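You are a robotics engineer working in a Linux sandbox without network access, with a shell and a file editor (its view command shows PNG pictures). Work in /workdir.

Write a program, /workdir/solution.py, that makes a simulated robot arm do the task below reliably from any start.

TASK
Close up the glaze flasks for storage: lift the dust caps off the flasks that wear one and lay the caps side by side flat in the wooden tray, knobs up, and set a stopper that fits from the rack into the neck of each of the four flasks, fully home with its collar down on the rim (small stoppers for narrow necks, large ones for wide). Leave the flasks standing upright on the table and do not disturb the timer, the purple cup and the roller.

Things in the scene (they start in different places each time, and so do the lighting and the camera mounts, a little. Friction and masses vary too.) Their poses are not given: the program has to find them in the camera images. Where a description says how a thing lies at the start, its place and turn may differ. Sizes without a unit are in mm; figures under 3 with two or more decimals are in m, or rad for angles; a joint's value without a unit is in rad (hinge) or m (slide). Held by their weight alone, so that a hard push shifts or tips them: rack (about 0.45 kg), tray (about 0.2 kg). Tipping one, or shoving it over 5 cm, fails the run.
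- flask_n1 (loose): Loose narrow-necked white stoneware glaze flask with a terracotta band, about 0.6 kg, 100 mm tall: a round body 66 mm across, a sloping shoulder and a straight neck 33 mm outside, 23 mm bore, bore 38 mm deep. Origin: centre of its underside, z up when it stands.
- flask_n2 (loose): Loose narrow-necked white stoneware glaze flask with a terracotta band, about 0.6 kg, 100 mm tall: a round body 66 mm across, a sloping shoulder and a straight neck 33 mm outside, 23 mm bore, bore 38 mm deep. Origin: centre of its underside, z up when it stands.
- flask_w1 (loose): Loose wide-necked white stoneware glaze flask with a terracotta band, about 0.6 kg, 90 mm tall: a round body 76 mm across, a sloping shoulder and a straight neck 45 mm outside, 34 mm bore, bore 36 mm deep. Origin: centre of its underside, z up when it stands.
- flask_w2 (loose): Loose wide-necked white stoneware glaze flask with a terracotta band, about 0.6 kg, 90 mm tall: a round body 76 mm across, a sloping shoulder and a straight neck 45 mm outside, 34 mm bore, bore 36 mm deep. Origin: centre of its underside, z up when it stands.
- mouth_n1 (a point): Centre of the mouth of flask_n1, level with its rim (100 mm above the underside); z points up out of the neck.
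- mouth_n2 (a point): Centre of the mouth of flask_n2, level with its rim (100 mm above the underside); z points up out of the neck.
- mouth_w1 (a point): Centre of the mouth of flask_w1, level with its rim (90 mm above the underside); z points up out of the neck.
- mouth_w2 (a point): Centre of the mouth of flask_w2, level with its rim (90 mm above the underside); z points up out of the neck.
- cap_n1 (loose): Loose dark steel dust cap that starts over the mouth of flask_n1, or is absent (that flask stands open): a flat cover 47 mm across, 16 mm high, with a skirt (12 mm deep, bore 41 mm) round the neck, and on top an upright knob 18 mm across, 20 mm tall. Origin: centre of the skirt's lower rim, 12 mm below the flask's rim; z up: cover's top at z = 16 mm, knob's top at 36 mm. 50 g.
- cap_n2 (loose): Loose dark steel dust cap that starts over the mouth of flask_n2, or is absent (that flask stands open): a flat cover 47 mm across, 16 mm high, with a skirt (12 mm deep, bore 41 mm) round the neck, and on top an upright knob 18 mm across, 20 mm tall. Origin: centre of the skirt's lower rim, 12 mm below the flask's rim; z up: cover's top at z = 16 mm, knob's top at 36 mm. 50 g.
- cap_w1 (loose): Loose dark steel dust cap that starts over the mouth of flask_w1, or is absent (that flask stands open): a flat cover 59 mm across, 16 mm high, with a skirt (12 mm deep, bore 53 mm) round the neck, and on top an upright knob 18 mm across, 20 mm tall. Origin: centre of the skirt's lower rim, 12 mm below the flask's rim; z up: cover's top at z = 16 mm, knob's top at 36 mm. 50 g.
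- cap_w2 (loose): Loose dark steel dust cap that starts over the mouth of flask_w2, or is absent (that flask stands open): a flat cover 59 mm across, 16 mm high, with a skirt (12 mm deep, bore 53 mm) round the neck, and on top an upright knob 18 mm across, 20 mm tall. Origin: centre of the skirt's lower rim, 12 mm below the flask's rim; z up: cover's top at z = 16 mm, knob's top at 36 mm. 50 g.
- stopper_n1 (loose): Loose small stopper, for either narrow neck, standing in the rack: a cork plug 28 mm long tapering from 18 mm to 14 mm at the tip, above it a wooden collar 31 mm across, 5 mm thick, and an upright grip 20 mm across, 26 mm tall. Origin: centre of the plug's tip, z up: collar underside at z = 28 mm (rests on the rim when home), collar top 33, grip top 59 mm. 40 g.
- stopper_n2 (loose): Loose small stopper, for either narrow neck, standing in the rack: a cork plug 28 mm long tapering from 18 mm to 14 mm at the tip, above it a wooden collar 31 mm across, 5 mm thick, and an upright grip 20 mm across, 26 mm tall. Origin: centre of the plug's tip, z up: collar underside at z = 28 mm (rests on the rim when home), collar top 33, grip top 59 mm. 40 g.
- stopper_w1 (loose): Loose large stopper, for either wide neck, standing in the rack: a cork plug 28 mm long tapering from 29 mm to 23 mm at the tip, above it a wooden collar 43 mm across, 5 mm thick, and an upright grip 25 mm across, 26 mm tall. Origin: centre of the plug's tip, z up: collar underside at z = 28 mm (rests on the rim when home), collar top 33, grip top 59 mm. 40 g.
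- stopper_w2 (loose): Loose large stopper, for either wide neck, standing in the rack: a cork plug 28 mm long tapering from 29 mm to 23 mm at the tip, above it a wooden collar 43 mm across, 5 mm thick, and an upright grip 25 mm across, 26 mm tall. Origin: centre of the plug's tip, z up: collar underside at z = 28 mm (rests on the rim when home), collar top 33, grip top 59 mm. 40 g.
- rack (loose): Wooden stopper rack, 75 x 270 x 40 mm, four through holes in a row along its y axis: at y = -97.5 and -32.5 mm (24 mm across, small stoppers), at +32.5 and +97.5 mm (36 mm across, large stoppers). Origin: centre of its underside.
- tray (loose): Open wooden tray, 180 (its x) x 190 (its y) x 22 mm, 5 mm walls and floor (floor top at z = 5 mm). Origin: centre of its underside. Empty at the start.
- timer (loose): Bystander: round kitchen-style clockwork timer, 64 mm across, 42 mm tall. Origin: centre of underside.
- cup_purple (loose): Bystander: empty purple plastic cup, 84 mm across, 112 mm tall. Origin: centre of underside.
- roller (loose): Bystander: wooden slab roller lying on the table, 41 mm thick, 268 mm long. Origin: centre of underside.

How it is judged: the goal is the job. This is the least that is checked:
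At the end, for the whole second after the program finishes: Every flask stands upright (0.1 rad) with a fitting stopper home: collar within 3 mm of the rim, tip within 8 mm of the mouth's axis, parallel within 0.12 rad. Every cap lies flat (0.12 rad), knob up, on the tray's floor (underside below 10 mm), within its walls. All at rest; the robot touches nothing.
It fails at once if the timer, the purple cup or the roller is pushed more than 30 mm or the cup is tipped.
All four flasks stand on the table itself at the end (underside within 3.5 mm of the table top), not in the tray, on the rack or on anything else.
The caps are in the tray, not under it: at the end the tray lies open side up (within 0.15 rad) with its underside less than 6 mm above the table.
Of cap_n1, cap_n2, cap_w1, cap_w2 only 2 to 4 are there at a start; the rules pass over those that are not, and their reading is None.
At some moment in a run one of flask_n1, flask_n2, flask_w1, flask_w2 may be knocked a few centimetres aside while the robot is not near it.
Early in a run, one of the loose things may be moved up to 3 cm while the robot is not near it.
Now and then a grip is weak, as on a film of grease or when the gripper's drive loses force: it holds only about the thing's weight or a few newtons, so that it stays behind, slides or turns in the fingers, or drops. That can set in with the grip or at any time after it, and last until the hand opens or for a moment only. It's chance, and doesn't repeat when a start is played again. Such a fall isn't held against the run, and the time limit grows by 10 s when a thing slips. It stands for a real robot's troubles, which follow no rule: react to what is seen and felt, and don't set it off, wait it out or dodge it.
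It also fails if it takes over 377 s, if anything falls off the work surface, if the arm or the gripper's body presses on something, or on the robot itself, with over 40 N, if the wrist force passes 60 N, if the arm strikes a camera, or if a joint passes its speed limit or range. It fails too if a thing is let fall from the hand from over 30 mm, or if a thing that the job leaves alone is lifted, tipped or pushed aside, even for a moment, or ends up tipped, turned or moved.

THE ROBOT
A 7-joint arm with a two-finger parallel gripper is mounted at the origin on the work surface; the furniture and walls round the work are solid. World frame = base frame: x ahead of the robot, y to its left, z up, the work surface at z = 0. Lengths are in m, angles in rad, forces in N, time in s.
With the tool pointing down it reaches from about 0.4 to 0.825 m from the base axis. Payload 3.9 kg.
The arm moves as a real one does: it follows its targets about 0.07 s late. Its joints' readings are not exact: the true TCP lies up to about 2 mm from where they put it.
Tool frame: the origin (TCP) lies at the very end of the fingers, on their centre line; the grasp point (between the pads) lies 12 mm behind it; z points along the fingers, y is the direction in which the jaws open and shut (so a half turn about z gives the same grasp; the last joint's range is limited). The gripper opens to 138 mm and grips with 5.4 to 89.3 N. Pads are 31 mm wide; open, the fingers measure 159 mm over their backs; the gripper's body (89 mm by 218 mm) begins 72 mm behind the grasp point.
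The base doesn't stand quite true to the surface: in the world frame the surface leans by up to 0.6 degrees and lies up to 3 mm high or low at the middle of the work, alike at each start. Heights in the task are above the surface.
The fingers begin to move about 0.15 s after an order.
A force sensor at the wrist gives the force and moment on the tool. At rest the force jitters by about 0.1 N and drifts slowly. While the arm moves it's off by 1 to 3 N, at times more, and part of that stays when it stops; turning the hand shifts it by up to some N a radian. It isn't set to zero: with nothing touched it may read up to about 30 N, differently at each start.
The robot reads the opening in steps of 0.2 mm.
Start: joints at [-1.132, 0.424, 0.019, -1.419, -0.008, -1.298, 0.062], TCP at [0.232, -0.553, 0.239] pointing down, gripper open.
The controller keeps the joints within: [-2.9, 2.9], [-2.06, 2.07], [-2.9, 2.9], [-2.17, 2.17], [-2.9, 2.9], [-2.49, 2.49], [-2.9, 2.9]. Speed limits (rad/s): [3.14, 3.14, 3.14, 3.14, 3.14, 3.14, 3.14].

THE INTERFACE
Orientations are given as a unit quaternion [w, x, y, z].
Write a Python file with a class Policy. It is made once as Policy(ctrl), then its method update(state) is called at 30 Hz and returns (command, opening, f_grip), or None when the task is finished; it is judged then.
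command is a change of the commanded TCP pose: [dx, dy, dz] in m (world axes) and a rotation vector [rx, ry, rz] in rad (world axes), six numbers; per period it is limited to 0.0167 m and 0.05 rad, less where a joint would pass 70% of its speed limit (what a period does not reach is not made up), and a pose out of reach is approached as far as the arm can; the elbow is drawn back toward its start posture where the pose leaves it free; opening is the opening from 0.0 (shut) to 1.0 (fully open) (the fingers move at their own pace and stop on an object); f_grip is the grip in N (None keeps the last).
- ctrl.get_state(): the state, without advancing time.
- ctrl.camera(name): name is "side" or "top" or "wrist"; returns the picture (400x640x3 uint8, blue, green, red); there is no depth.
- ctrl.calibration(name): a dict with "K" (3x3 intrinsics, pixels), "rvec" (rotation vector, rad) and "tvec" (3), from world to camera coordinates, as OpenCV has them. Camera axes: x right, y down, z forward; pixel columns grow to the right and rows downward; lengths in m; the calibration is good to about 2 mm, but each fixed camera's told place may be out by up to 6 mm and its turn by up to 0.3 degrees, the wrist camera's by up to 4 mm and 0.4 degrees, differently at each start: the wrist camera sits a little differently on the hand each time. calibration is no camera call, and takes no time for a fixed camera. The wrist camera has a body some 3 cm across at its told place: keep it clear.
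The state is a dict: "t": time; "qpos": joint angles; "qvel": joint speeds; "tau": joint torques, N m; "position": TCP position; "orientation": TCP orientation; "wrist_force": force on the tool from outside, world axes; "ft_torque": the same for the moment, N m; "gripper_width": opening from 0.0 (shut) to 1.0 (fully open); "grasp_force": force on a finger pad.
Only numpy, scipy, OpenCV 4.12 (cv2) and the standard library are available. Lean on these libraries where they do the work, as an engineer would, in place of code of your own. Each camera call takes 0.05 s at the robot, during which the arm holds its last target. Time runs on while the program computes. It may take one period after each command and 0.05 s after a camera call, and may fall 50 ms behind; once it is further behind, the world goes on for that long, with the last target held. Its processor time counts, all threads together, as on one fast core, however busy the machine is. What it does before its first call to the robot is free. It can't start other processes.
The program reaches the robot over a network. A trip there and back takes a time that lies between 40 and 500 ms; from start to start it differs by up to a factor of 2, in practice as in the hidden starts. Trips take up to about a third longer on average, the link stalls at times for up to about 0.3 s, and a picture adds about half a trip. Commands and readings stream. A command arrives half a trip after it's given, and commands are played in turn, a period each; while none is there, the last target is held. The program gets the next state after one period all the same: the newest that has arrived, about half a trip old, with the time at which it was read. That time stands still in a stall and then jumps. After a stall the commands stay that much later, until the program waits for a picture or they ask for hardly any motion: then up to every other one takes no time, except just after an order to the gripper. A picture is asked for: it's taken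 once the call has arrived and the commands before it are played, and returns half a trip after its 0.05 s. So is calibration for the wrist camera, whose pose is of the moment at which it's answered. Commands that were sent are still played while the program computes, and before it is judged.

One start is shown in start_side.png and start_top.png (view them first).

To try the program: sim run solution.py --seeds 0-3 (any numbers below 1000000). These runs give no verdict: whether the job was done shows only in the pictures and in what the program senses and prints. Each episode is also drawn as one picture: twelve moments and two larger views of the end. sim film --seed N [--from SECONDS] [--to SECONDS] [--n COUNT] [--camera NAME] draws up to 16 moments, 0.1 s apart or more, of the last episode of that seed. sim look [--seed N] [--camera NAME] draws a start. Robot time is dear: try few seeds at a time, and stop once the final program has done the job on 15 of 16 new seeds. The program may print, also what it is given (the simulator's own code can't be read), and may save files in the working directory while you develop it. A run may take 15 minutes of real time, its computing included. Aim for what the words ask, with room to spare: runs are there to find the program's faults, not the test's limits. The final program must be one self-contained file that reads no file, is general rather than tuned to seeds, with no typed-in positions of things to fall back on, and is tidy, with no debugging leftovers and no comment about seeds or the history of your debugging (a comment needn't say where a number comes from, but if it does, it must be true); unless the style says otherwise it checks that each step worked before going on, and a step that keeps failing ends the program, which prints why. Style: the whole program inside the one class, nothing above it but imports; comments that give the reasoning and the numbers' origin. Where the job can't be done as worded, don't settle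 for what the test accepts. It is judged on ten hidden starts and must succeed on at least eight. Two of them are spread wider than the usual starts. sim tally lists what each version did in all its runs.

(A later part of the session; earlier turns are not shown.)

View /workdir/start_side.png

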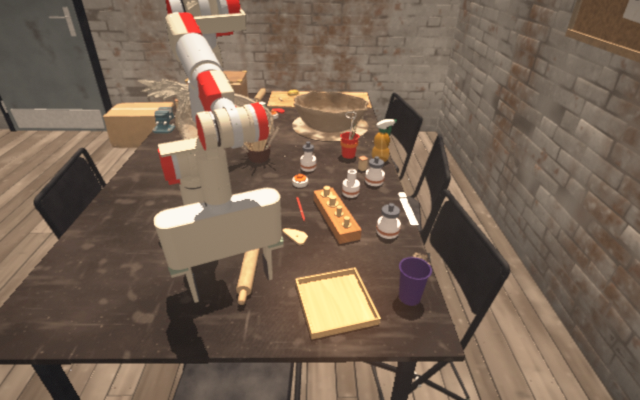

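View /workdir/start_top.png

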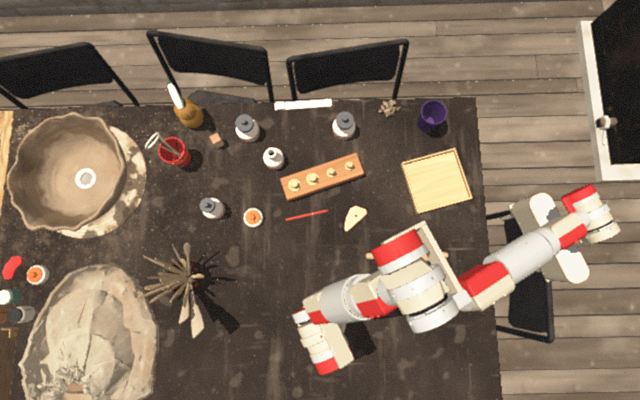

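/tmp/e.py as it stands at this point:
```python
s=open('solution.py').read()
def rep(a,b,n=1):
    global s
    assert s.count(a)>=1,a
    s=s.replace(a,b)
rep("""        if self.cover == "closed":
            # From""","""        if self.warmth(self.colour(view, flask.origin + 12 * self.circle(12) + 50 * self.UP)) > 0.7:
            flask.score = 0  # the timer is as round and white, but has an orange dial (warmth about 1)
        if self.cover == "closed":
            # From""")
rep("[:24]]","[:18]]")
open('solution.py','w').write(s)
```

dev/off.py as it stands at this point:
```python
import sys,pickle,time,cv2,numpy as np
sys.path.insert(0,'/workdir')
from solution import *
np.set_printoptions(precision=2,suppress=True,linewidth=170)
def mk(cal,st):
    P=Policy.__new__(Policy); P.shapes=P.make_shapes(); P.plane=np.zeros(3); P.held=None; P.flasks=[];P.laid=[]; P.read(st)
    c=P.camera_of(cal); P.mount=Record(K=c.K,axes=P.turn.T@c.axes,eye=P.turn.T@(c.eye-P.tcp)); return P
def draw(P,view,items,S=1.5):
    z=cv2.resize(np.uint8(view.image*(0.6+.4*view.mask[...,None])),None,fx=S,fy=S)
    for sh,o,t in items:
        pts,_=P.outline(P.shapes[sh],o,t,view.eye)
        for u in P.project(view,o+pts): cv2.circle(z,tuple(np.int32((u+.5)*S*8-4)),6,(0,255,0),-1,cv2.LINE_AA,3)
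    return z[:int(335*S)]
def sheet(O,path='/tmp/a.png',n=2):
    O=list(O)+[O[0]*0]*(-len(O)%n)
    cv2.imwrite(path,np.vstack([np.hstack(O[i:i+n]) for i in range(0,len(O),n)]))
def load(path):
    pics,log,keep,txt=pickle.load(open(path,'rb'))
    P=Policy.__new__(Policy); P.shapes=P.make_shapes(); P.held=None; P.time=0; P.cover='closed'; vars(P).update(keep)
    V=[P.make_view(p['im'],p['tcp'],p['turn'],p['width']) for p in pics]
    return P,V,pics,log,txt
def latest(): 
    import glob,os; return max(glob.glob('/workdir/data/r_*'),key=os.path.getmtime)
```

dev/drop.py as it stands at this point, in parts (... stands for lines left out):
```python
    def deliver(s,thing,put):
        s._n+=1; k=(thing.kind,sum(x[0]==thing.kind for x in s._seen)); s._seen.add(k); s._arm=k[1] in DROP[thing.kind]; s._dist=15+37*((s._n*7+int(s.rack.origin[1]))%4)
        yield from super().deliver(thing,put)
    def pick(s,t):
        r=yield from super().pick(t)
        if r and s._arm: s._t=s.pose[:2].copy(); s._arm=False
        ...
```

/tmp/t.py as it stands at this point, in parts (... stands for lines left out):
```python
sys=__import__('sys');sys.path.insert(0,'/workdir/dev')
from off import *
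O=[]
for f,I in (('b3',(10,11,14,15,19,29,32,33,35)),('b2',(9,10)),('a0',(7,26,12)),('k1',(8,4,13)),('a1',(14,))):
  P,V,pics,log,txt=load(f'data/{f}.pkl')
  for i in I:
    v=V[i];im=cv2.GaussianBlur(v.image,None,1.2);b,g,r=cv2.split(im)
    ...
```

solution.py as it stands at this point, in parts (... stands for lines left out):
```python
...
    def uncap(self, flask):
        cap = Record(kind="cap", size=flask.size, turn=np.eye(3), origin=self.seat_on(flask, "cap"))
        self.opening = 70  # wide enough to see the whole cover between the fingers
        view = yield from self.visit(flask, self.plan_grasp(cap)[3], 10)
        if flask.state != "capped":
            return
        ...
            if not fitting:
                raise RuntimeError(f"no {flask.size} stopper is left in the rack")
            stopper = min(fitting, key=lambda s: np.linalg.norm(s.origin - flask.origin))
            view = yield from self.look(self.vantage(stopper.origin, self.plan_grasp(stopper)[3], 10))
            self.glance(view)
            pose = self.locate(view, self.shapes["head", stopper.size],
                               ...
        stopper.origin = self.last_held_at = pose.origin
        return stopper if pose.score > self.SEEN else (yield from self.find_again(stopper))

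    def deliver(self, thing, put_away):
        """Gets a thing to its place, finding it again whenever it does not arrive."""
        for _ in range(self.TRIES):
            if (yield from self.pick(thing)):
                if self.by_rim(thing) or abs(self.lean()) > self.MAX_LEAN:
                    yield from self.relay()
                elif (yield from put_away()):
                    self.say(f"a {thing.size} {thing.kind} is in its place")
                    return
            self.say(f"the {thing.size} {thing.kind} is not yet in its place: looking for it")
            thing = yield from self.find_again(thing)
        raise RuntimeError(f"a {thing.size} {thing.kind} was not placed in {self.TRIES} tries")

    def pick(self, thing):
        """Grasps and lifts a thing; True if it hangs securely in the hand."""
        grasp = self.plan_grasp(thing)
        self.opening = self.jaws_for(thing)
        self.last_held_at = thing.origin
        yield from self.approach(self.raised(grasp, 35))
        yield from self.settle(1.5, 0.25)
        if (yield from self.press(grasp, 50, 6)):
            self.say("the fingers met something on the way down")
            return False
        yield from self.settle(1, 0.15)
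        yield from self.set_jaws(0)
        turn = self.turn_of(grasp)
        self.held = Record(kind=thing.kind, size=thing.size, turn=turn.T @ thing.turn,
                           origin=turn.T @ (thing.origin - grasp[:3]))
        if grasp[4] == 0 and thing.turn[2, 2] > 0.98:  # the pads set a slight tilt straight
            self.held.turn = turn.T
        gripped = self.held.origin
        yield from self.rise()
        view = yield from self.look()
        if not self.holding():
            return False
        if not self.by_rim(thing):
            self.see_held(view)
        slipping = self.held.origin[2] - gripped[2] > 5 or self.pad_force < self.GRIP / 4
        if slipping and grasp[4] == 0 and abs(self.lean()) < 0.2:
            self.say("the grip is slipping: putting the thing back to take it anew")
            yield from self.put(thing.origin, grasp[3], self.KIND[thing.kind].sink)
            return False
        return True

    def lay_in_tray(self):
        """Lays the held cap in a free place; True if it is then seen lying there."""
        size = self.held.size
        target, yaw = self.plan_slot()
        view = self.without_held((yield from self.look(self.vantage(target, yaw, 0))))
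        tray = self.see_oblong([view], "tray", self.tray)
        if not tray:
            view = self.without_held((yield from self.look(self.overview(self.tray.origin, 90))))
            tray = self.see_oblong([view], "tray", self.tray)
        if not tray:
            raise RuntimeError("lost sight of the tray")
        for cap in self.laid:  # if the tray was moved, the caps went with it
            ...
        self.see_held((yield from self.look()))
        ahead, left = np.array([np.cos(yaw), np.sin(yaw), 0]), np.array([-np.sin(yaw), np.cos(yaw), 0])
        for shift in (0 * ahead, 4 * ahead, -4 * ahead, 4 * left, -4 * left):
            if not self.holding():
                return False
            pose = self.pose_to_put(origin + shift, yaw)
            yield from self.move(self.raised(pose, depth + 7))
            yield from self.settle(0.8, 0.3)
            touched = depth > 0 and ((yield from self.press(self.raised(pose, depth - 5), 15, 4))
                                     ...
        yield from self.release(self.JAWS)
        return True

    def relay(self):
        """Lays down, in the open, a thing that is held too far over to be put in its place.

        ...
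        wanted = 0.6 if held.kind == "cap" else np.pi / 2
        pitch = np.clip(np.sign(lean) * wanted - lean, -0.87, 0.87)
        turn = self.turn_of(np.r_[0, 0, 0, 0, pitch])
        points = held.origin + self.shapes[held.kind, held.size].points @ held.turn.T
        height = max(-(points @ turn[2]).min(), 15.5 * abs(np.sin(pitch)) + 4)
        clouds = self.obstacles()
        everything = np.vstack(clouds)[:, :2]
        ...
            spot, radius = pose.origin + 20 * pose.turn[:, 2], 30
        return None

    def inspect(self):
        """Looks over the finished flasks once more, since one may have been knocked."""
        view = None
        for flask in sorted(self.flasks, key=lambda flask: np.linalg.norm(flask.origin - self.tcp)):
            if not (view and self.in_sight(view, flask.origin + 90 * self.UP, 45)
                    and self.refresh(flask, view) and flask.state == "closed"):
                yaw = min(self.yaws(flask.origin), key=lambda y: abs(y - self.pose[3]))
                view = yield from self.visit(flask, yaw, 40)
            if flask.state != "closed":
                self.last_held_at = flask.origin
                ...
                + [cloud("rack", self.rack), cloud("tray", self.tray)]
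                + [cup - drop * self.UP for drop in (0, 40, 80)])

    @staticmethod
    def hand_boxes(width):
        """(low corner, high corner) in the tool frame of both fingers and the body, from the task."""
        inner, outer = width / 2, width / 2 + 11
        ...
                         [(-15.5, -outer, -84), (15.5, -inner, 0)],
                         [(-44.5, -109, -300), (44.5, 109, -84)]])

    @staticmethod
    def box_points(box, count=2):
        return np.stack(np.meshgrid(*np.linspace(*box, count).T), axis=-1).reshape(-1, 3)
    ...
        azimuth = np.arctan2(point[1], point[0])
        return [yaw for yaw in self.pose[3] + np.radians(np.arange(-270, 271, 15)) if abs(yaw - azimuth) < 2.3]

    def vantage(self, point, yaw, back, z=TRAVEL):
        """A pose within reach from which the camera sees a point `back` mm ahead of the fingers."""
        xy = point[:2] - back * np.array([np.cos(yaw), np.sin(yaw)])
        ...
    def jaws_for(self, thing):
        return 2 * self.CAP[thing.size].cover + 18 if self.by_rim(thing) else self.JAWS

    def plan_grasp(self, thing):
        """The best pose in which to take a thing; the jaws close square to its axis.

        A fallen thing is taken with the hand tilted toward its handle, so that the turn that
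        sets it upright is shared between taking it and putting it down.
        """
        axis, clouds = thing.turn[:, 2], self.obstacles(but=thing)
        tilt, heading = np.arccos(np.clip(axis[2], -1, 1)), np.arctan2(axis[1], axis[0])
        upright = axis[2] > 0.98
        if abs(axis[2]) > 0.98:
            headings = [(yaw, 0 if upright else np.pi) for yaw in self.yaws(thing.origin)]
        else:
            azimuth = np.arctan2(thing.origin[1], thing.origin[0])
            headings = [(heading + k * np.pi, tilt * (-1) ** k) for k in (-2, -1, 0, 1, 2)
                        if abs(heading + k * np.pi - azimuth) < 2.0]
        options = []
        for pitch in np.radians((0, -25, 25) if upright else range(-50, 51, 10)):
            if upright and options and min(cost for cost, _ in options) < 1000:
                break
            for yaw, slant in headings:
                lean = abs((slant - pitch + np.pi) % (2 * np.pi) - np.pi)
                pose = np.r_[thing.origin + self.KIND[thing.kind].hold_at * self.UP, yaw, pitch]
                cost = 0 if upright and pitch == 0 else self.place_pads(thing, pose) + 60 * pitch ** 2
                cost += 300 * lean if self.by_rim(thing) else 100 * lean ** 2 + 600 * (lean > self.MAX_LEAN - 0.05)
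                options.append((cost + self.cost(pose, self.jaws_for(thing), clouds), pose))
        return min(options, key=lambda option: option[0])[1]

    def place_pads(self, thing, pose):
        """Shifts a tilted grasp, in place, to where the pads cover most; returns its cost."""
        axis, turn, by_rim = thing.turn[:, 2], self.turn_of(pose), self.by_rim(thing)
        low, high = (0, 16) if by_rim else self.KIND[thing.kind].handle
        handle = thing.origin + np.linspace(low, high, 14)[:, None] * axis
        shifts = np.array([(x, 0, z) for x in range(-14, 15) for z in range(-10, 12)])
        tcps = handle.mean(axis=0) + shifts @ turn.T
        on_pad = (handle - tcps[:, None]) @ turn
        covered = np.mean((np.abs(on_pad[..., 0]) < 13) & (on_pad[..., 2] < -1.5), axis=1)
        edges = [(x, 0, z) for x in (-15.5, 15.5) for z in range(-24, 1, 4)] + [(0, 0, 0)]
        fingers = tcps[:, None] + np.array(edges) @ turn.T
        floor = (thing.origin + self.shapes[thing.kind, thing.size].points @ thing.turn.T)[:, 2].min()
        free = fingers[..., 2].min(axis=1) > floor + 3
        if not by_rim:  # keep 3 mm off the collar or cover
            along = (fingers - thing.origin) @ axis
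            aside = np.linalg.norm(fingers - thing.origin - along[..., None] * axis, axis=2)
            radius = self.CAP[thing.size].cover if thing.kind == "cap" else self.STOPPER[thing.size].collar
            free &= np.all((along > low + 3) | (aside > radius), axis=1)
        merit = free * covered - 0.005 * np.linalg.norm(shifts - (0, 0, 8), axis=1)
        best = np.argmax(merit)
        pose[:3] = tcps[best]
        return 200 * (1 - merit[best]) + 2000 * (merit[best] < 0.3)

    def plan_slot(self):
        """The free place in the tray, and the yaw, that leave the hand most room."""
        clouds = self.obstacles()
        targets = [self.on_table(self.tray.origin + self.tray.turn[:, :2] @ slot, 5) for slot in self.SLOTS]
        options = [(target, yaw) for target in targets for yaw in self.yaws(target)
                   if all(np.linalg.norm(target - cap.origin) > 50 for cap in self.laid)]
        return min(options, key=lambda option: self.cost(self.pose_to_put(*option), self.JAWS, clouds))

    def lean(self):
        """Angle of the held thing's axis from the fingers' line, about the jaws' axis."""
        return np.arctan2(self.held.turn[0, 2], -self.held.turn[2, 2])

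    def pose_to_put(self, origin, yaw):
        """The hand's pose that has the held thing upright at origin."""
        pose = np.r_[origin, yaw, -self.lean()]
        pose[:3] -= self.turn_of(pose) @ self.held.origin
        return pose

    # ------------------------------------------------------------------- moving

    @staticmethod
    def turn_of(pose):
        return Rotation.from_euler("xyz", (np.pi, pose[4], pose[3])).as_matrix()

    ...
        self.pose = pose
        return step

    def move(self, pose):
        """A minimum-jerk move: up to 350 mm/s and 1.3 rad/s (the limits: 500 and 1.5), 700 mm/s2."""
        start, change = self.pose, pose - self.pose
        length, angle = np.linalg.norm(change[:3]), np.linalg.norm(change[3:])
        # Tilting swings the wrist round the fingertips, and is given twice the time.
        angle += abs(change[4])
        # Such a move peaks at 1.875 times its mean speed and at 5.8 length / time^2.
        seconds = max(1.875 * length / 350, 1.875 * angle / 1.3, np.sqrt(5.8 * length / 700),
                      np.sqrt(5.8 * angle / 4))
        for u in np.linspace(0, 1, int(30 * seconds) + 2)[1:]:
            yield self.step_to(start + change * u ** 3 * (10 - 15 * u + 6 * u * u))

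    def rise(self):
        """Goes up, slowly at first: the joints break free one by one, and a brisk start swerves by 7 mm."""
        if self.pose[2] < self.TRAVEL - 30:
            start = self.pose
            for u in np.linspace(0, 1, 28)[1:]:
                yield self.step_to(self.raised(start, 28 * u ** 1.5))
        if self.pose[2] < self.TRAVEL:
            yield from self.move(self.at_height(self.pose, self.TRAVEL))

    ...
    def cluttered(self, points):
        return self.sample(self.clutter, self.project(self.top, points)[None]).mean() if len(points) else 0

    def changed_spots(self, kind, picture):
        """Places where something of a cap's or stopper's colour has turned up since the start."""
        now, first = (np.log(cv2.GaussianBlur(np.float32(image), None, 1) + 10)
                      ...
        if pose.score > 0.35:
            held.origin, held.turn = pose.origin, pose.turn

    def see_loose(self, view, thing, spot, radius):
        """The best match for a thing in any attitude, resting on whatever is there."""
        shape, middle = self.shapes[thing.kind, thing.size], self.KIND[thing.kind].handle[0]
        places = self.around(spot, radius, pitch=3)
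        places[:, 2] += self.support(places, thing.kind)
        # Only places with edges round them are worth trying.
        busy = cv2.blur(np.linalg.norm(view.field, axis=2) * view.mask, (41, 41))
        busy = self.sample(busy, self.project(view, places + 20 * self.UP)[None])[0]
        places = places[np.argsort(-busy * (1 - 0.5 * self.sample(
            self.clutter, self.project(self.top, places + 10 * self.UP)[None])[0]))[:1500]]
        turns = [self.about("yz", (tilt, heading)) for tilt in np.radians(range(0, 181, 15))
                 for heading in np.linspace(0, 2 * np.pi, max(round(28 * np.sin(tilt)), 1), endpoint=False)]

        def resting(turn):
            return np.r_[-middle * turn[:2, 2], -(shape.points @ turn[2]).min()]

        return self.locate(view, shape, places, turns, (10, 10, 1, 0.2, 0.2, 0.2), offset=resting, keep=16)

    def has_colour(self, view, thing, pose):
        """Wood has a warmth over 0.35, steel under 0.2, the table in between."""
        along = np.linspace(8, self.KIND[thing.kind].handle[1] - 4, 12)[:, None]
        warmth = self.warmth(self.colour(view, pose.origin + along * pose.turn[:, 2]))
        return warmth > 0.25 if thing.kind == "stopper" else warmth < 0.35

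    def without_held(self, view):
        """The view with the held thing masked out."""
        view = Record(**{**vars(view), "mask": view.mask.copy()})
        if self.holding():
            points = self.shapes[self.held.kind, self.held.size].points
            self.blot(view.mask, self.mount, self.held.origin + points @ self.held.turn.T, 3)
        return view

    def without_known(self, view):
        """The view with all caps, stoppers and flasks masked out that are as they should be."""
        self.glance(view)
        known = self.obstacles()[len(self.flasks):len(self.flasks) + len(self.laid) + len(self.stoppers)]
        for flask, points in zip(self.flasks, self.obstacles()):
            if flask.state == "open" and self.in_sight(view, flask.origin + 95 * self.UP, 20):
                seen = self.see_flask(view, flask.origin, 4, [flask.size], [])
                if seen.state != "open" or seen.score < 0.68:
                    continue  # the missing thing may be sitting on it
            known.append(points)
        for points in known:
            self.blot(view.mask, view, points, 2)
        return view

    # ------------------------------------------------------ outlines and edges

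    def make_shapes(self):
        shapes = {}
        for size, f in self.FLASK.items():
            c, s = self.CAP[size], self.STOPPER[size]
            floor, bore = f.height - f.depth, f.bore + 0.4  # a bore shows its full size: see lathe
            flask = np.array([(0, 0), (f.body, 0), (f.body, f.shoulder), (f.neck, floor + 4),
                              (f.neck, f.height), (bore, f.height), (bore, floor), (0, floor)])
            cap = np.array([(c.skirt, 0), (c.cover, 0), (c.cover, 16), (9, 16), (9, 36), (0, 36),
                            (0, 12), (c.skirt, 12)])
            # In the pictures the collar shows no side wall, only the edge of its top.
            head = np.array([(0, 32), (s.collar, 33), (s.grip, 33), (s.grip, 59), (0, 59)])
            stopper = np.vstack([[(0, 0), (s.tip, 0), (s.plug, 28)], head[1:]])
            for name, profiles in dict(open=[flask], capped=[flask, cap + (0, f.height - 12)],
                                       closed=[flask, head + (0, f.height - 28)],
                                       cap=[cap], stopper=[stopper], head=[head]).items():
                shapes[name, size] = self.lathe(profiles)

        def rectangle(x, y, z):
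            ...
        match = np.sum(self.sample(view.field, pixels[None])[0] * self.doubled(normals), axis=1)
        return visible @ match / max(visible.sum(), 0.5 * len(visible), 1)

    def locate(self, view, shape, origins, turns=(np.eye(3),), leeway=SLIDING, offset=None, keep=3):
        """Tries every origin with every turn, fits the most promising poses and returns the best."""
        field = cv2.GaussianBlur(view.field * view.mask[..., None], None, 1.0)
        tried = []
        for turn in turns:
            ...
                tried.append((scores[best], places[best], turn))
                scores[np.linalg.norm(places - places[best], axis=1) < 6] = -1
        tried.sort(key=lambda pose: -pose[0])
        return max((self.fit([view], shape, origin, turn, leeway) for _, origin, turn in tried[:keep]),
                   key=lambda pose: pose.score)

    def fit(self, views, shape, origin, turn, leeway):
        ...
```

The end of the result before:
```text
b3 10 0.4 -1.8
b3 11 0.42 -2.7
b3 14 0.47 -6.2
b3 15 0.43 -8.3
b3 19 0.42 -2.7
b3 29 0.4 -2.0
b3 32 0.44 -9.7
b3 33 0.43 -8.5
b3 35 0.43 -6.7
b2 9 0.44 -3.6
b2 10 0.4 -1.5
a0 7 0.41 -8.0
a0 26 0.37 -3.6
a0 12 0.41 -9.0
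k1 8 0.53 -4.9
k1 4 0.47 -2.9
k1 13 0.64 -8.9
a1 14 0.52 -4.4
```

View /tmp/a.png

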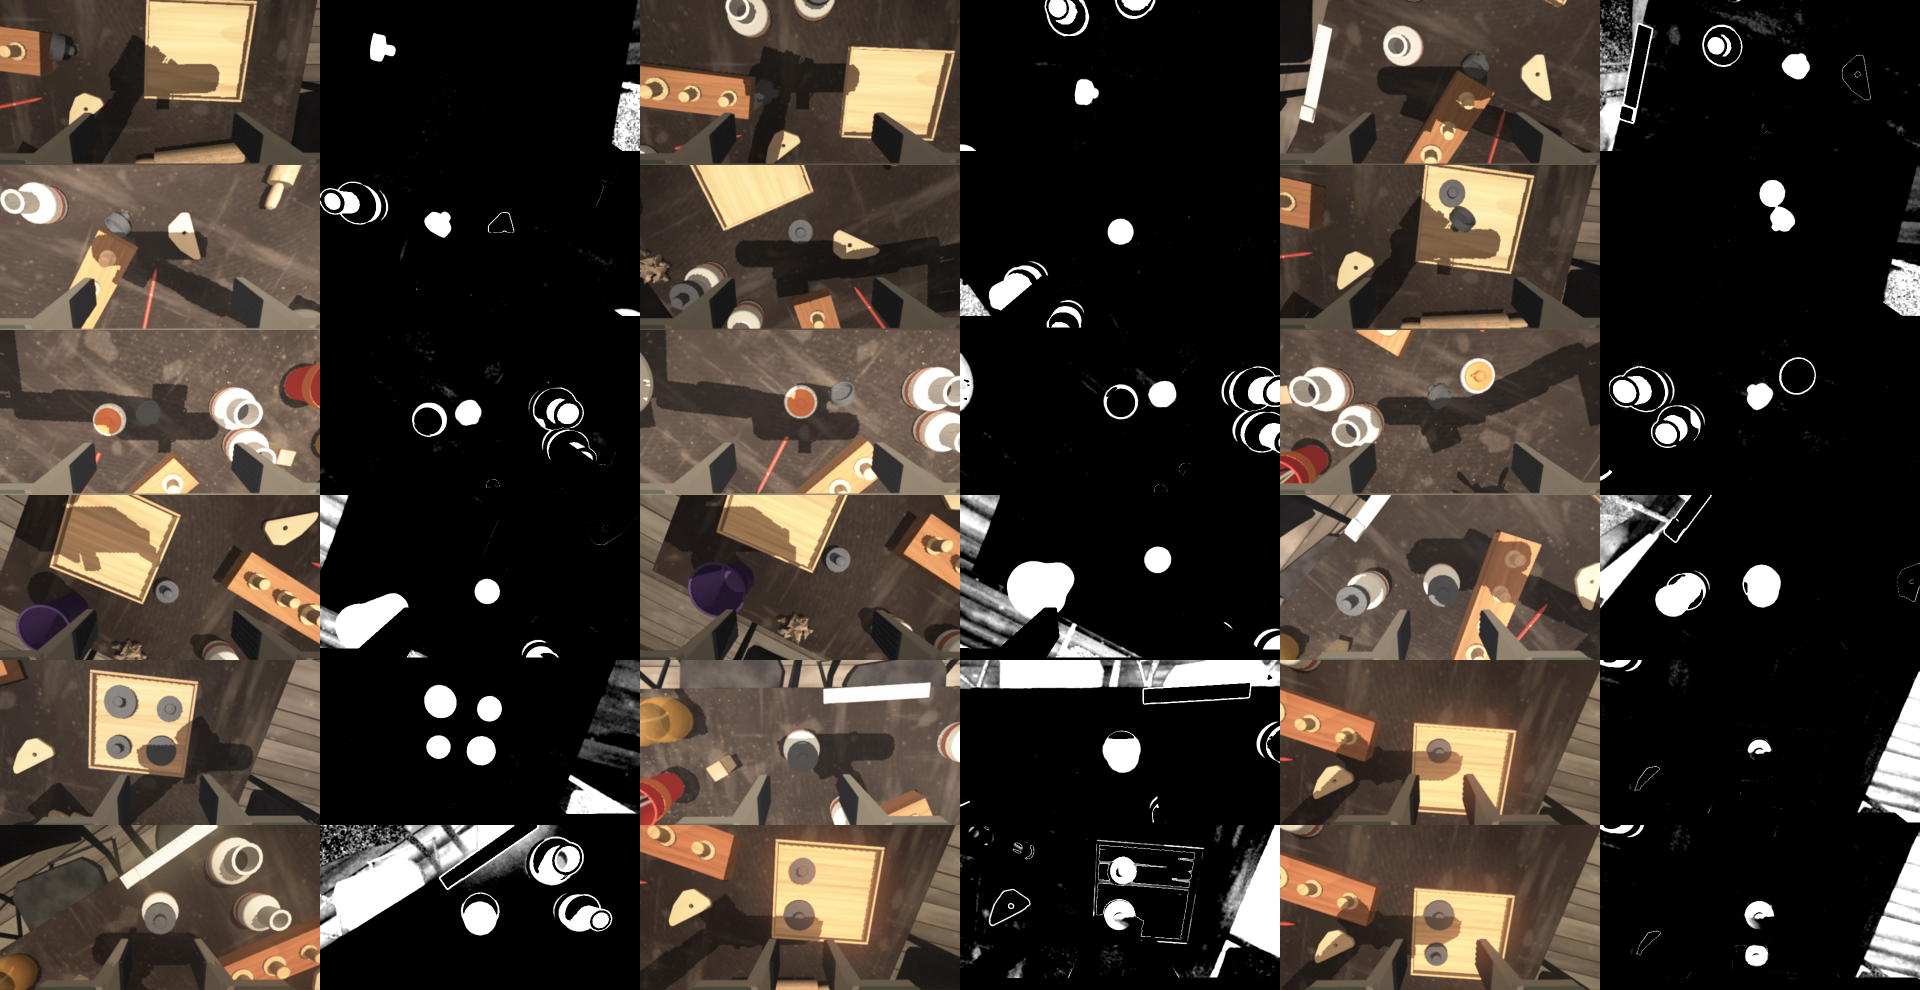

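```bash
cd /workdir; cat > /tmp/e.py <<'E'
s=open('solution.py').read()
def rep(a,b):
    global s
    assert s.count(a)>=1,a
    s=s.replace(a,b)
def sub(start,end,new):
    global s
    a=s.index(start);b=s.index(end,a);s=s[:a]+new+s[b:]
rep("self.plan_grasp(cap)[3]","self.plan_grasp(cap).pose[3]");rep("self.plan_grasp(stopper)[3]","self.plan_grasp(stopper).pose[3]")
rep("In the pictures the collar shows no side wall, only the edge of its top.","From above, the collar shows only the edge of its top.")
sub("    def deliver(","    def lay_in_tray(",'''    def deliver(self, thing, put_away):
        """Gets a thing to its place, finding it again whenever it does not arrive."""
        for _ in range(self.TRIES):
            grasp = self.plan_grasp(thing)
            if (yield from self.pick(thing, grasp)):
                if not grasp.direct:
                    yield from self.relay(grasp)
                elif (yield from put_away()):
                    self.say(f"a {thing.size} {thing.kind} is in its place")
                    return
            self.say(f"the {thing.size} {thing.kind} is not yet in its place: looking for it")
            thing = yield from self.find_again(thing)
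        raise RuntimeError(f"a {thing.size} {thing.kind} was not placed in {self.TRIES} tries")

    def pick(self, thing, grasp):
        """Grasps and lifts a thing; True if it hangs securely in the hand."""
        pose, self.opening, self.last_held_at = grasp.pose, grasp.jaws, thing.origin
        plain = pose[4] == 0 and thing.turn[2, 2] == 1
        # Where the hand may touch something it feels its way down, from above all in the way.
        tight = self.cost(pose, grasp.jaws, self.obstacles(but=thing)) > 1000
        yield from self.approach(self.raised(pose, 70 if tight else 35))
        yield from self.settle(1.5, 0.25)
        if (yield from self.press(pose, 15 if tight else 50 if plain else 25, 6)) and self.tcp[2] > pose[2] + 4:
            self.say("the hand met something on the way down")
            return False
        if self.pose is pose:
            yield from self.settle(1, 0.15)
        yield from self.set_jaws(0)
        turn = self.turn_of(pose)
        self.held = Record(kind=thing.kind, size=thing.size, turn=turn.T @ thing.turn,
                           origin=turn.T @ (thing.origin - self.pose[:3]))
        gripped = self.held.origin
        yield from self.rise()
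        if not grasp.direct:
            return self.holding()
        self.see_held((yield from self.look()))
        if self.holding() and plain and (self.held.origin[2] - gripped[2] > 5 or self.pad_force < self.GRIP / 4):
            self.say("the grip is slipping: putting the thing back to take it anew")
            yield from self.put(thing.origin, pose[3], self.KIND[thing.kind].sink)
            return False
        return self.holding()

''')
rep("""        tray = self.see_oblong([view], "tray", self.tray)
        if not tray:
            view =""","""        if not self.holding():
            return False
        tray = self.see_oblong([view], "tray", self.tray)
        if not tray:
            view =""")
sub("    def relay(","    def inspect(",'''    def relay(self, grasp):
        """Lays down, in the open, a fallen thing that cannot go to its place as it is held.

        A cap held across its skirt is turned as far toward upright as the hand can; from 35
        degrees it tips onto its skirt by itself. All is laid across the arm, where the hand
        tilts best for the next grasp.
        """
        held, lean, pitch = self.held, self.lean(), grasp.pose[4]
        if held.kind == "cap" and grasp.square:
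            pitch = np.clip(np.sign(lean) * 0.6 - lean, -0.87, 0.87)
        points = held.origin + self.shapes[held.kind, held.size].points @ held.turn.T
        height = max(-(points @ self.turn_of(np.r_[0, 0, 0, 0, pitch])[2]).min(), 15.5 * abs(np.sin(pitch)) + 4)
        clouds = self.obstacles()
        everything = np.vstack(clouds)[:, :2]
        options = []
        for radius in range(440, 700, 30):
            for azimuth in np.radians(np.arange(-45, 46, 3)):
                spot = self.on_table(radius * np.array([np.cos(azimuth), np.sin(azimuth)]), height)
                room = np.linalg.norm(everything - spot[:2], axis=1).min()
                if room > 40 and self.support(spot[None], held.kind)[0] == 0:
                    cost = (5000 * self.cluttered(self.around(spot, 80, pitch=8)) + 4 * max(80 - room, 0)
                            + 0.2 * np.linalg.norm(spot - self.tcp))
                    options += [(cost, np.r_[spot, azimuth + side * np.pi / 2, pitch]) for side in (-1, 1)]
        if not options:
            raise RuntimeError("no free place on the table to turn a fallen thing")
        _, pose = min(sorted(options, key=lambda option: option[0])[:120], key=lambda option: (
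            option[0] + self.cost(option[1], grasp.jaws, clouds)
            + self.cost(np.r_[option[1][:4], np.sign(lean) * 0.8], grasp.jaws, clouds) / 2))
        yield from self.approach(self.raised(pose, 18))
        yield from self.settle(2, 0.2)
        yield from self.press(self.raised(pose, -1), 12, 3)
        yield from self.release(max(grasp.jaws, self.width + 16))

    def find_again(self, thing):
        """Finds a thing that stayed behind or fell, however it lies."""
        self.held = None
        yield from self.rise()
        self.opening = self.STROKE  # the camera then sees past the fingers
        for _ in range(2):
            found = yield from self.search_at(thing, self.last_held_at, 200)
            if found:
                return found
            # From its start pose the arm hides and shades what it did in the first top picture.
            yield from self.travel(self.home)
            yield from self.settle(4, 2)  # long enough for the elbow to drift back too
            for spot in self.changed_spots(thing.kind, self.ctrl.camera("top")):
                found = yield from self.search_at(thing, spot, 120)
                if found:
                    return found
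        raise RuntimeError(f"cannot find the fallen {thing.size} {thing.kind}")

    def search_at(self, thing, spot, radius):
        """Looks for a loose thing round a spot, and confirms it from a second place."""
        views, poses = [], []
        yaw = self.nearest_yaw(spot)
        for back, aside in ((40, 0), (100, 60), (10, -60)):
            shift = aside * np.array([-np.sin(yaw), np.cos(yaw), 0])
            view = yield from self.look(self.vantage(spot + shift, yaw, back))
            view = self.only_material(self.without_known(view), thing.kind)
            seen = self.see_loose(view, thing, spot, radius)
            if not seen and not views:
                return None
            if seen:
                poses += seen
                for earlier in views:
                    found = self.agree_on(thing, [earlier, view], poses)
                    if found:
                        self.say(f"found it, tilted by {np.degrees(np.arccos(found.turn[2, 2])):.0f} degrees")
                        return found
                views.append(view)
                spot, radius = seen[0].origin + 20 * seen[0].turn[:, 2], 60
                yaw = self.nearest_yaw(spot)
        return None

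''')
rep("""                yaw = min(self.yaws(flask.origin), key=lambda y: abs(y - self.pose[3]))
                view = yield from self.visit(flask, yaw, 40)""","""                view = yield from self.visit(flask, self.nearest_yaw(flask.origin), 40)""")
rep("    def vantage(","""    def nearest_yaw(self, point):
        azimuth = np.arctan2(point[1], point[0])
        return np.clip(self.pose[3], azimuth - 2, azimuth + 2)

    def vantage(""")
sub("    @staticmethod\n    def by_rim(","    def plan_slot(",'''    def plan_grasp(self, thing):
        """The best way to take a thing: its pose, the jaws' opening and what may follow.

        `square`: the jaws close square to the thing's axis. `direct`: so held, it can go
        straight to its place. Tilted and rough grasps are used only where they are needed.
        """
        clouds = self.obstacles(but=thing)

        def best(grasps):
            for grasp in grasps:
                grasp.cost += self.cost(grasp.pose, grasp.jaws, clouds)
            return min(grasps, key=lambda grasp: grasp.cost)

        if thing.turn[2, 2] == 1:
            point = thing.origin + self.KIND[thing.kind].hold_at * self.UP
            grasp = best([Record(pose=np.r_[point, yaw, 0], jaws=self.JAWS, cost=0, square=True, direct=True)
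                          for yaw in self.yaws(point)])
            if grasp.cost < 1000:
                return grasp
            others = [self.square_grasp(thing, yaw, pitch) for yaw in self.yaws(point) for pitch in (-0.45, 0.45)]
            return min(grasp, best(others), key=lambda grasp: grasp.cost)
        # The hand tilts toward the handle, which shares the turn between taking and putting.
        axis, azimuth = thing.turn[:, 2], np.arctan2(thing.origin[1], thing.origin[0])
        yaws = np.arctan2(axis[1], axis[0]) + np.pi * np.arange(-2, 3) if axis[2] > -0.98 else self.yaws(thing.origin)
        grasp = best([self.square_grasp(thing, yaw, pitch) for yaw in yaws if abs(yaw - azimuth) < 2
                      for pitch in np.radians(range(-50, 51, 10))])
        if grasp.cost < 1500:
            return grasp
        others = [self.rough_grasp(thing, yaw, pitch) for yaw in self.yaws(thing.origin) for pitch in (-0.45, 0, 0.45)]
        return min(grasp, best(others), key=lambda grasp: grasp.cost)

    def square_grasp(self, thing, yaw, pitch):
        """The grasp with this yaw and pitch in which the pads cover most of the thing's handle."""
        axis, turn = thing.turn[:, 2], self.turn_of(np.r_[0, 0, 0, yaw, pitch])
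        # A cap that is tipped over 35 degrees shields its knob, and is taken across its skirt.
        by_skirt = thing.kind == "cap" and axis[2] < 0.82
        radius = self.CAP[thing.size].cover if thing.kind == "cap" else self.STOPPER[thing.size].collar
        low, high = (0, 16) if by_skirt else self.KIND[thing.kind].handle
        handle = thing.origin + np.linspace(low, high, 14)[:, None] * axis
        shifts = np.array([(x, 0, z) for x in range(-14, 15) for z in range(-10, 12)])
        tcps = handle.mean(axis=0) + shifts @ turn.T
        on_pad = (handle - tcps[:, None]) @ turn
        covered = np.mean((np.abs(on_pad[..., 0]) < 13) & (on_pad[..., 2] < -1.5), axis=1)
        edges = [(x, 0, z) for x in (-15.5, 15.5) for z in range(-24, 1, 4)] + [(0, 0, 0)]
        fingers = tcps[:, None] + np.array(edges) @ turn.T
        free = fingers[..., 2].min(axis=1) > self.surface_of(thing)[:, 2].min() + 3
        if not by_skirt:  # keep 3 mm off the collar or cover
            along = (fingers - thing.origin) @ axis
            aside = np.linalg.norm(fingers - thing.origin - along[..., None] * axis, axis=2)
            free &= np.all((along > low + 3) | (aside > radius), axis=1)
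        merits = free * covered - 0.005 * np.linalg.norm(shifts - (0, 0, 8), axis=1)
        lean = np.arccos(np.clip(-axis @ turn[:, 2], -1, 1))
        direct = not by_skirt and lean < self.MAX_LEAN
        cost = (200 * (1 - merits.max()) + 4000 * (merits.max() < 0.3) + 60 * pitch ** 2
                + (300 * lean if by_skirt else 100 * lean ** 2 + 600 * (not direct)))
        return Record(pose=np.r_[tcps[merits.argmax()], yaw, pitch], cost=cost, square=True, direct=direct,
                      jaws=2 * radius + 18 if by_skirt else self.JAWS)

    def rough_grasp(self, thing, yaw, pitch):
        """A grasp across the whole of a fallen thing, only to carry it out of a tight corner."""
        points, turn = self.surface_of(thing), self.turn_of(np.r_[0, 0, 0, yaw, pitch])
        across = points @ turn[:, 1]
        centre = (points[across.argmin()] + points[across.argmax()]) / 2
        tcp = np.r_[centre[:2], points[:, 2].min() + 4 + 15.5 * abs(np.sin(pitch))]
        skew = abs(thing.turn[:, 2] @ turn[:, 1])
        return Record(pose=np.r_[tcp, yaw, pitch], jaws=np.ptp(across) + 14, square=False, direct=False,
                      cost=1100 + 200 * skew + 60 * pitch ** 2)

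    def surface_of(self, thing):
        return thing.origin + self.shapes[thing.kind, thing.size].points @ thing.turn.T

''')
rep("""        points = held.origin + self.shapes[held.kind, held.size].points @ held.turn.T
        height = max(-(points @ self.turn_of(np.r_[0, 0, 0, 0, pitch])[2]).min(), 15.5 * abs(np.sin(pitch)) + 4)""",
"""        hanging = -(self.surface_of(held) @ self.turn_of(np.r_[0, 0, 0, 0, pitch])[2]).min()
        height = max(hanging, 15.5 * abs(np.sin(pitch)) + 4)  # or else a fingertip's corner is lowest""")
rep("""            points = self.shapes[self.held.kind, self.held.size].points
            self.blot(view.mask, self.mount, self.held.origin + points @ self.held.turn.T, 3)""","""            self.blot(view.mask, self.mount, self.surface_of(self.held), 3)""")
sub("    def move(","    def rise(",'''    def move(self, pose):
        """A minimum-jerk move: up to 350 mm/s and 1.3 rad/s (the limits: 500 and 1.5), 700 mm/s2.

        It curves round the base, since a straight line may pass too close for the elbow.
        """
        start, end = (np.r_[np.hypot(*p[:2]), np.arctan2(p[1], p[0]), p[2:]] for p in (self.pose, pose))
        change = end - start
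        length = np.linalg.norm(change[:3] * (1, max(start[0], end[0]), 1))
        # Tilting swings the wrist round the fingertips, and is given twice the time.
        angle = np.linalg.norm(change[3:]) + abs(change[4])
        # Such a move peaks at 1.875 times its mean speed and at 5.8 length / time^2.
        seconds = max(1.875 * length / 350, 1.875 * angle / 1.3, np.sqrt(5.8 * length / 700),
                      np.sqrt(5.8 * angle / 4))
        for u in np.linspace(0, 1, int(30 * seconds) + 2)[1:-1]:
            radius, azimuth, *rest = start + change * u ** 3 * (10 - 15 * u + 6 * u * u)
            yield self.step_to(np.r_[radius * np.cos(azimuth), radius * np.sin(azimuth), rest])
        yield self.step_to(pose)

''')
sub("    def see_loose(","    def without_held(",'''    def see_loose(self, view, thing, spot, radius):
        """The best few matches, best first, for a thing in any attitude that rests on whatever is there."""
        shape, middle = self.shapes[thing.kind, thing.size], self.KIND[thing.kind].handle[0]
        places = self.around(spot, radius, pitch=3)
        places[:, 2] += self.support(places, thing.kind)
        # Only places with the right colour and edges about are worth trying, and old clutter less so.
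        promise = cv2.blur(view.material, (25, 25)) * cv2.blur(np.linalg.norm(view.field, axis=2) * view.mask, (51, 51))
        promise = self.sample(promise, self.project(view, places + 18 * self.UP)[None])[0]
        promise *= 1 - 0.7 * self.sample(self.clutter, self.project(self.top, places + 10 * self.UP)[None])[0]
        places = places[np.argsort(-promise)[:min(np.sum(promise > 0.02), 1500)]]
        if not len(places):
            return []
        turns = [self.about("yz", (tilt, heading)) for tilt in np.radians(range(0, 181, 15))
                 for heading in np.linspace(0, 2 * np.pi, max(round(28 * np.sin(tilt)), 1), endpoint=False)]

        def resting(turn):
            return np.r_[-middle * turn[:2, 2], -(shape.points @ turn[2]).min()]

        poses = self.matches(view, shape, places, turns, (10, 10, 1, 0.2, 0.2, 0.2), resting, 24)
        return [pose for pose in poses if pose.score > 0.4 and self.filled(view, shape, pose)][:6]

    def agree_on(self, thing, views, poses):
        """The loose thing in the pose that two views both bear out best, or None."""
        shape = self.shapes[thing.kind, thing.size]
        pose = max((self.fit(views, shape, p.origin, p.turn, (10, 10, 10, 0.2, 0.2, 0.2)) for p in poses),
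                   key=lambda p: p.score)
        # What rests on something has a surer height from that than from the two views.
        for turn, tilting, handicap in ((pose.turn, 0.2, 0.04), (np.eye(3), 0, 0.07)):
            centre = pose.origin + self.KIND[thing.kind].handle[0] * pose.turn[:, 2]
            z = self.on_table(centre)[2] + self.support(centre[None], thing.kind)[0] - (shape.points @ turn[2]).min()
            origin = np.r_[(centre - self.KIND[thing.kind].handle[0] * turn[:, 2])[:2], z]
            if abs(z - pose.origin[2]) < 10 and np.sum(turn[:, 2] * pose.turn[:, 2]) > 0.93:
                resting = self.fit(views, shape, origin, turn, (10, 10, 0, tilting, tilting, 0))
                if resting.score > pose.score - handicap:
                    pose = resting
        if pose.score > 0.52 and all(self.filled(view, shape, pose) for view in views):
            return Record(kind=thing.kind, size=thing.size, **vars(pose))
        return None

    def only_material(self, view, kind):
        """The view with a map of what has the colour of steel or of wood, and only the edges there.

        Lit or shaded, the table's pixels keep to one line of red minus blue against green.
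        Steel lies about 0.15 of its brightness to the cold side of that line. Wood is warm
        like the table, but brighter.
        """
        blue, green, red = cv2.split(view.image)
        table = (view.mask > 0) & (green > 20) & (green < np.percentile(green[view.mask > 0], 70))
        pixels = np.c_[green[table], (red - blue)[table]][::20]
        dx, dy, x, y = cv2.fitLine(pixels, cv2.DIST_HUBER, 2, 0.01, 0.01).ravel()
        if kind == "cap":
            material = (y + dy / dx * (green - x) - (red - blue) > 0.06 * (green + 20)) & (green < 215)
        else:
            material = ((red - blue > max(1.6 * y, 25)) & (green > x)) | (green > 215)
        view.material = np.float32(material) * view.mask
        view.field = view.field * cv2.dilate(view.material, np.ones((11, 11)))[..., None]
        return view

    def filled(self, view, shape, pose):
        """Whether the inside of a pose's outline is mostly of the thing's material."""
        pixels = self.project(view, pose.origin + (shape.points * (0.6, 0.6, 1)) @ pose.turn.T)[None]
        return self.sample(view.material, pixels).sum() > 0.6 * self.sample(view.mask, pixels).sum()

''')
sub("    def locate(","        field = cv2.Gauss",'''    def locate(self, view, shape, origins, turns=(np.eye(3),), leeway=SLIDING, offset=None):
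        return self.matches(view, shape, origins, turns, leeway, offset, 3)[0]

    def matches(self, view, shape, origins, turns, leeway, offset, keep):
        """Tries every origin, plus offset(turn), with every turn; fits and ranks the most promising."""
''')
rep("""        return max((self.fit([view], shape, origin, turn, leeway) for _, origin, turn in tried[:keep]),
                   key=lambda pose: pose.score)""","""        return sorted((self.fit([view], shape, origin, turn, leeway) for _, origin, turn in tried[:keep]),
                      key=lambda pose: -pose.score)""")
open('solution.py','w').write(s)
s=open('dev/wrap.py').read()
sub("    def pick(","    def changed_spots",'''    def pick(s,t,g):
        s._d(f"pick {t.kind} at {t.origin.round(1)} ax {t.turn[:,2].round(2)} grasp {g.pose.round(2).tolist()} jaws {g.jaws:.0f} cost {g.cost:.0f} sq {g.square} direct {g.direct}")
        return (yield from super().pick(t,g))
    def see_loose(s,*a):
        r=super().see_loose(*a); s._d("loose "+"; ".join(f"{p.origin.round()} {p.turn[:,2].round(2)} {p.score:.2f}" for p in r[:2])); return r
    def agree_on(s,*a):
        p=super().agree_on(*a); s._d(f"agree {p and (p.origin.round(1),p.turn[:,2].round(2),round(float(p.score),2))}"); return p
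''')
open('dev/wrap.py','w').write(s)
s=open('dev/drop.py').read()
rep("def pick(s,t):","def pick(s,t,g):");rep("pick(t)","pick(t,g)")
open('dev/drop.py','w').write(s)
E
python3 /tmp/e.py
cat > /tmp/t.py <<'E'
sys=__import__('sys');sys.path.insert(0,'/workdir/dev')
from off import *
O=[]
for f,I in (('b3',((10,11),(13,14),(14,15),(16,17),(19,20),(29,30),(32,33),(32,34),(36,37),(41,42),(38,39))),('b2',((9,10),))):
  P,V,pics,log,txt=load(f'data/{f}.pkl');P.cover='capped';th=Record(kind='cap',size='narrow')
  for ij in I:
    vs=[];ps=[];t=time.time()
    for i in ij:
      v=P.only_material(P.without_known(P.make_view(*[pics[i][k] for k in('im','tcp','turn','width')])),'cap');vs.append(v);ps+=P.see_loose(v,th,v.tcp+40*v.turn[:,0],200)
    p=ps and P.agree_on(th,vs,ps);print(ij,len(ps),p and (p.origin,p.turn[:,2],round(p.score,2)),round(time.time()-t,1))
    if p:
      P.pose=np.r_[v.tcp,-1,0];g=P.plan_grasp(p);print('    ',g)
      O.append(draw(P,vs[1],[(('cap','narrow'),p.origin,p.turn)],1))
sheet(O,n=3)
E
python3 /tmp/t.py
```

View /tmp/a.png

```text
(10, 11) 8 (array([465.88, -82.45,  25.82]), array([-0.24, -0.77, -0.59]), np.float64(0.56)) 1.3
     namespace(pose=array([465.5 , -83.7 ,  14.96,  -1.87,   0.7 ]), cost=np.float64(701.4261110393863), square=True, direct=False, jaws=65.0)
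(13, 14) 12 (array([468.06, -81.47,  25.95]), array([-0.23, -0.77, -0.6 ]), np.float64(0.55)) 1.6
     namespace(pose=array([467.68, -82.7 ,  15.05,  -1.87,   0.7 ]), cost=np.float64(718.9673387177979), square=True, direct=False, jaws=65.0)
(14, 15) 12 (array([468.1 , -81.59,  25.68]), array([-0.24, -0.77, -0.59]), np.float64(0.6)) 1.6
     namespace(pose=array([467.71, -82.86,  14.84,  -1.87,   0.7 ]), cost=np.float64(715.7305987887457), square=True, direct=False, jaws=65.0)
(16, 17) 12 (array([ 626.97, -181.23,   85.74]), array([0., 0., 1.]), np.float64(0.82)) 2.3
     namespace(pose=array([ 626.97, -181.23,  108.74,    0.05,    0.  ]), jaws=44, cost=np.float64(81.00459614366534), square=True, direct=True)
(19, 20) 12 (array([ 421.47, -188.69,   -2.19]), array([0., 0., 1.]), np.float64(0.8)) 1.3
     namespace(pose=array([ 421.47, -188.69,   20.81,   -1.  ,    0.  ]), jaws=44, cost=np.float64(0.0), square=True, direct=True)
(29, 30) 12 (array([ 462.22, -327.26,   31.  ]), array([-0.71,  0.41, -0.57]), np.float64(0.68)) 1.2
     namespace(pose=array([ 448.82, -326.04,    6.98,    0.31,    0.  ]), jaws=np.float64(60.89069086022357), square=False, direct=False, cost=np.float64(1242.6069935715848))
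(32, 33) 12 (array([355.46, 250.3 ,  25.66]), array([ 0.76, -0.25, -0.6 ]), np.float64(0.56)) 1.7
     namespace(pose=array([360.22, 248.74,  12.98,  -0.32,   0.17]), cost=np.float64(689.3505836009155), square=True, direct=False, jaws=65.0)
(32, 34) 8 None 1.7
(36, 37) 11 None 1.5
(41, 42) 0 [] 0.1
(38, 39) 6 None 2.7
(9, 10) 12 (array([ 556.06, -251.77,   -2.4 ]), array([0., 0., 1.]), np.float64(0.76)) 2.3
     namespace(pose=array([ 556.06, -251.77,   20.6 ,   -1.52,    0.  ]), jaws=44, cost=np.float64(23.86559653519824), square=True, direct=True)
```

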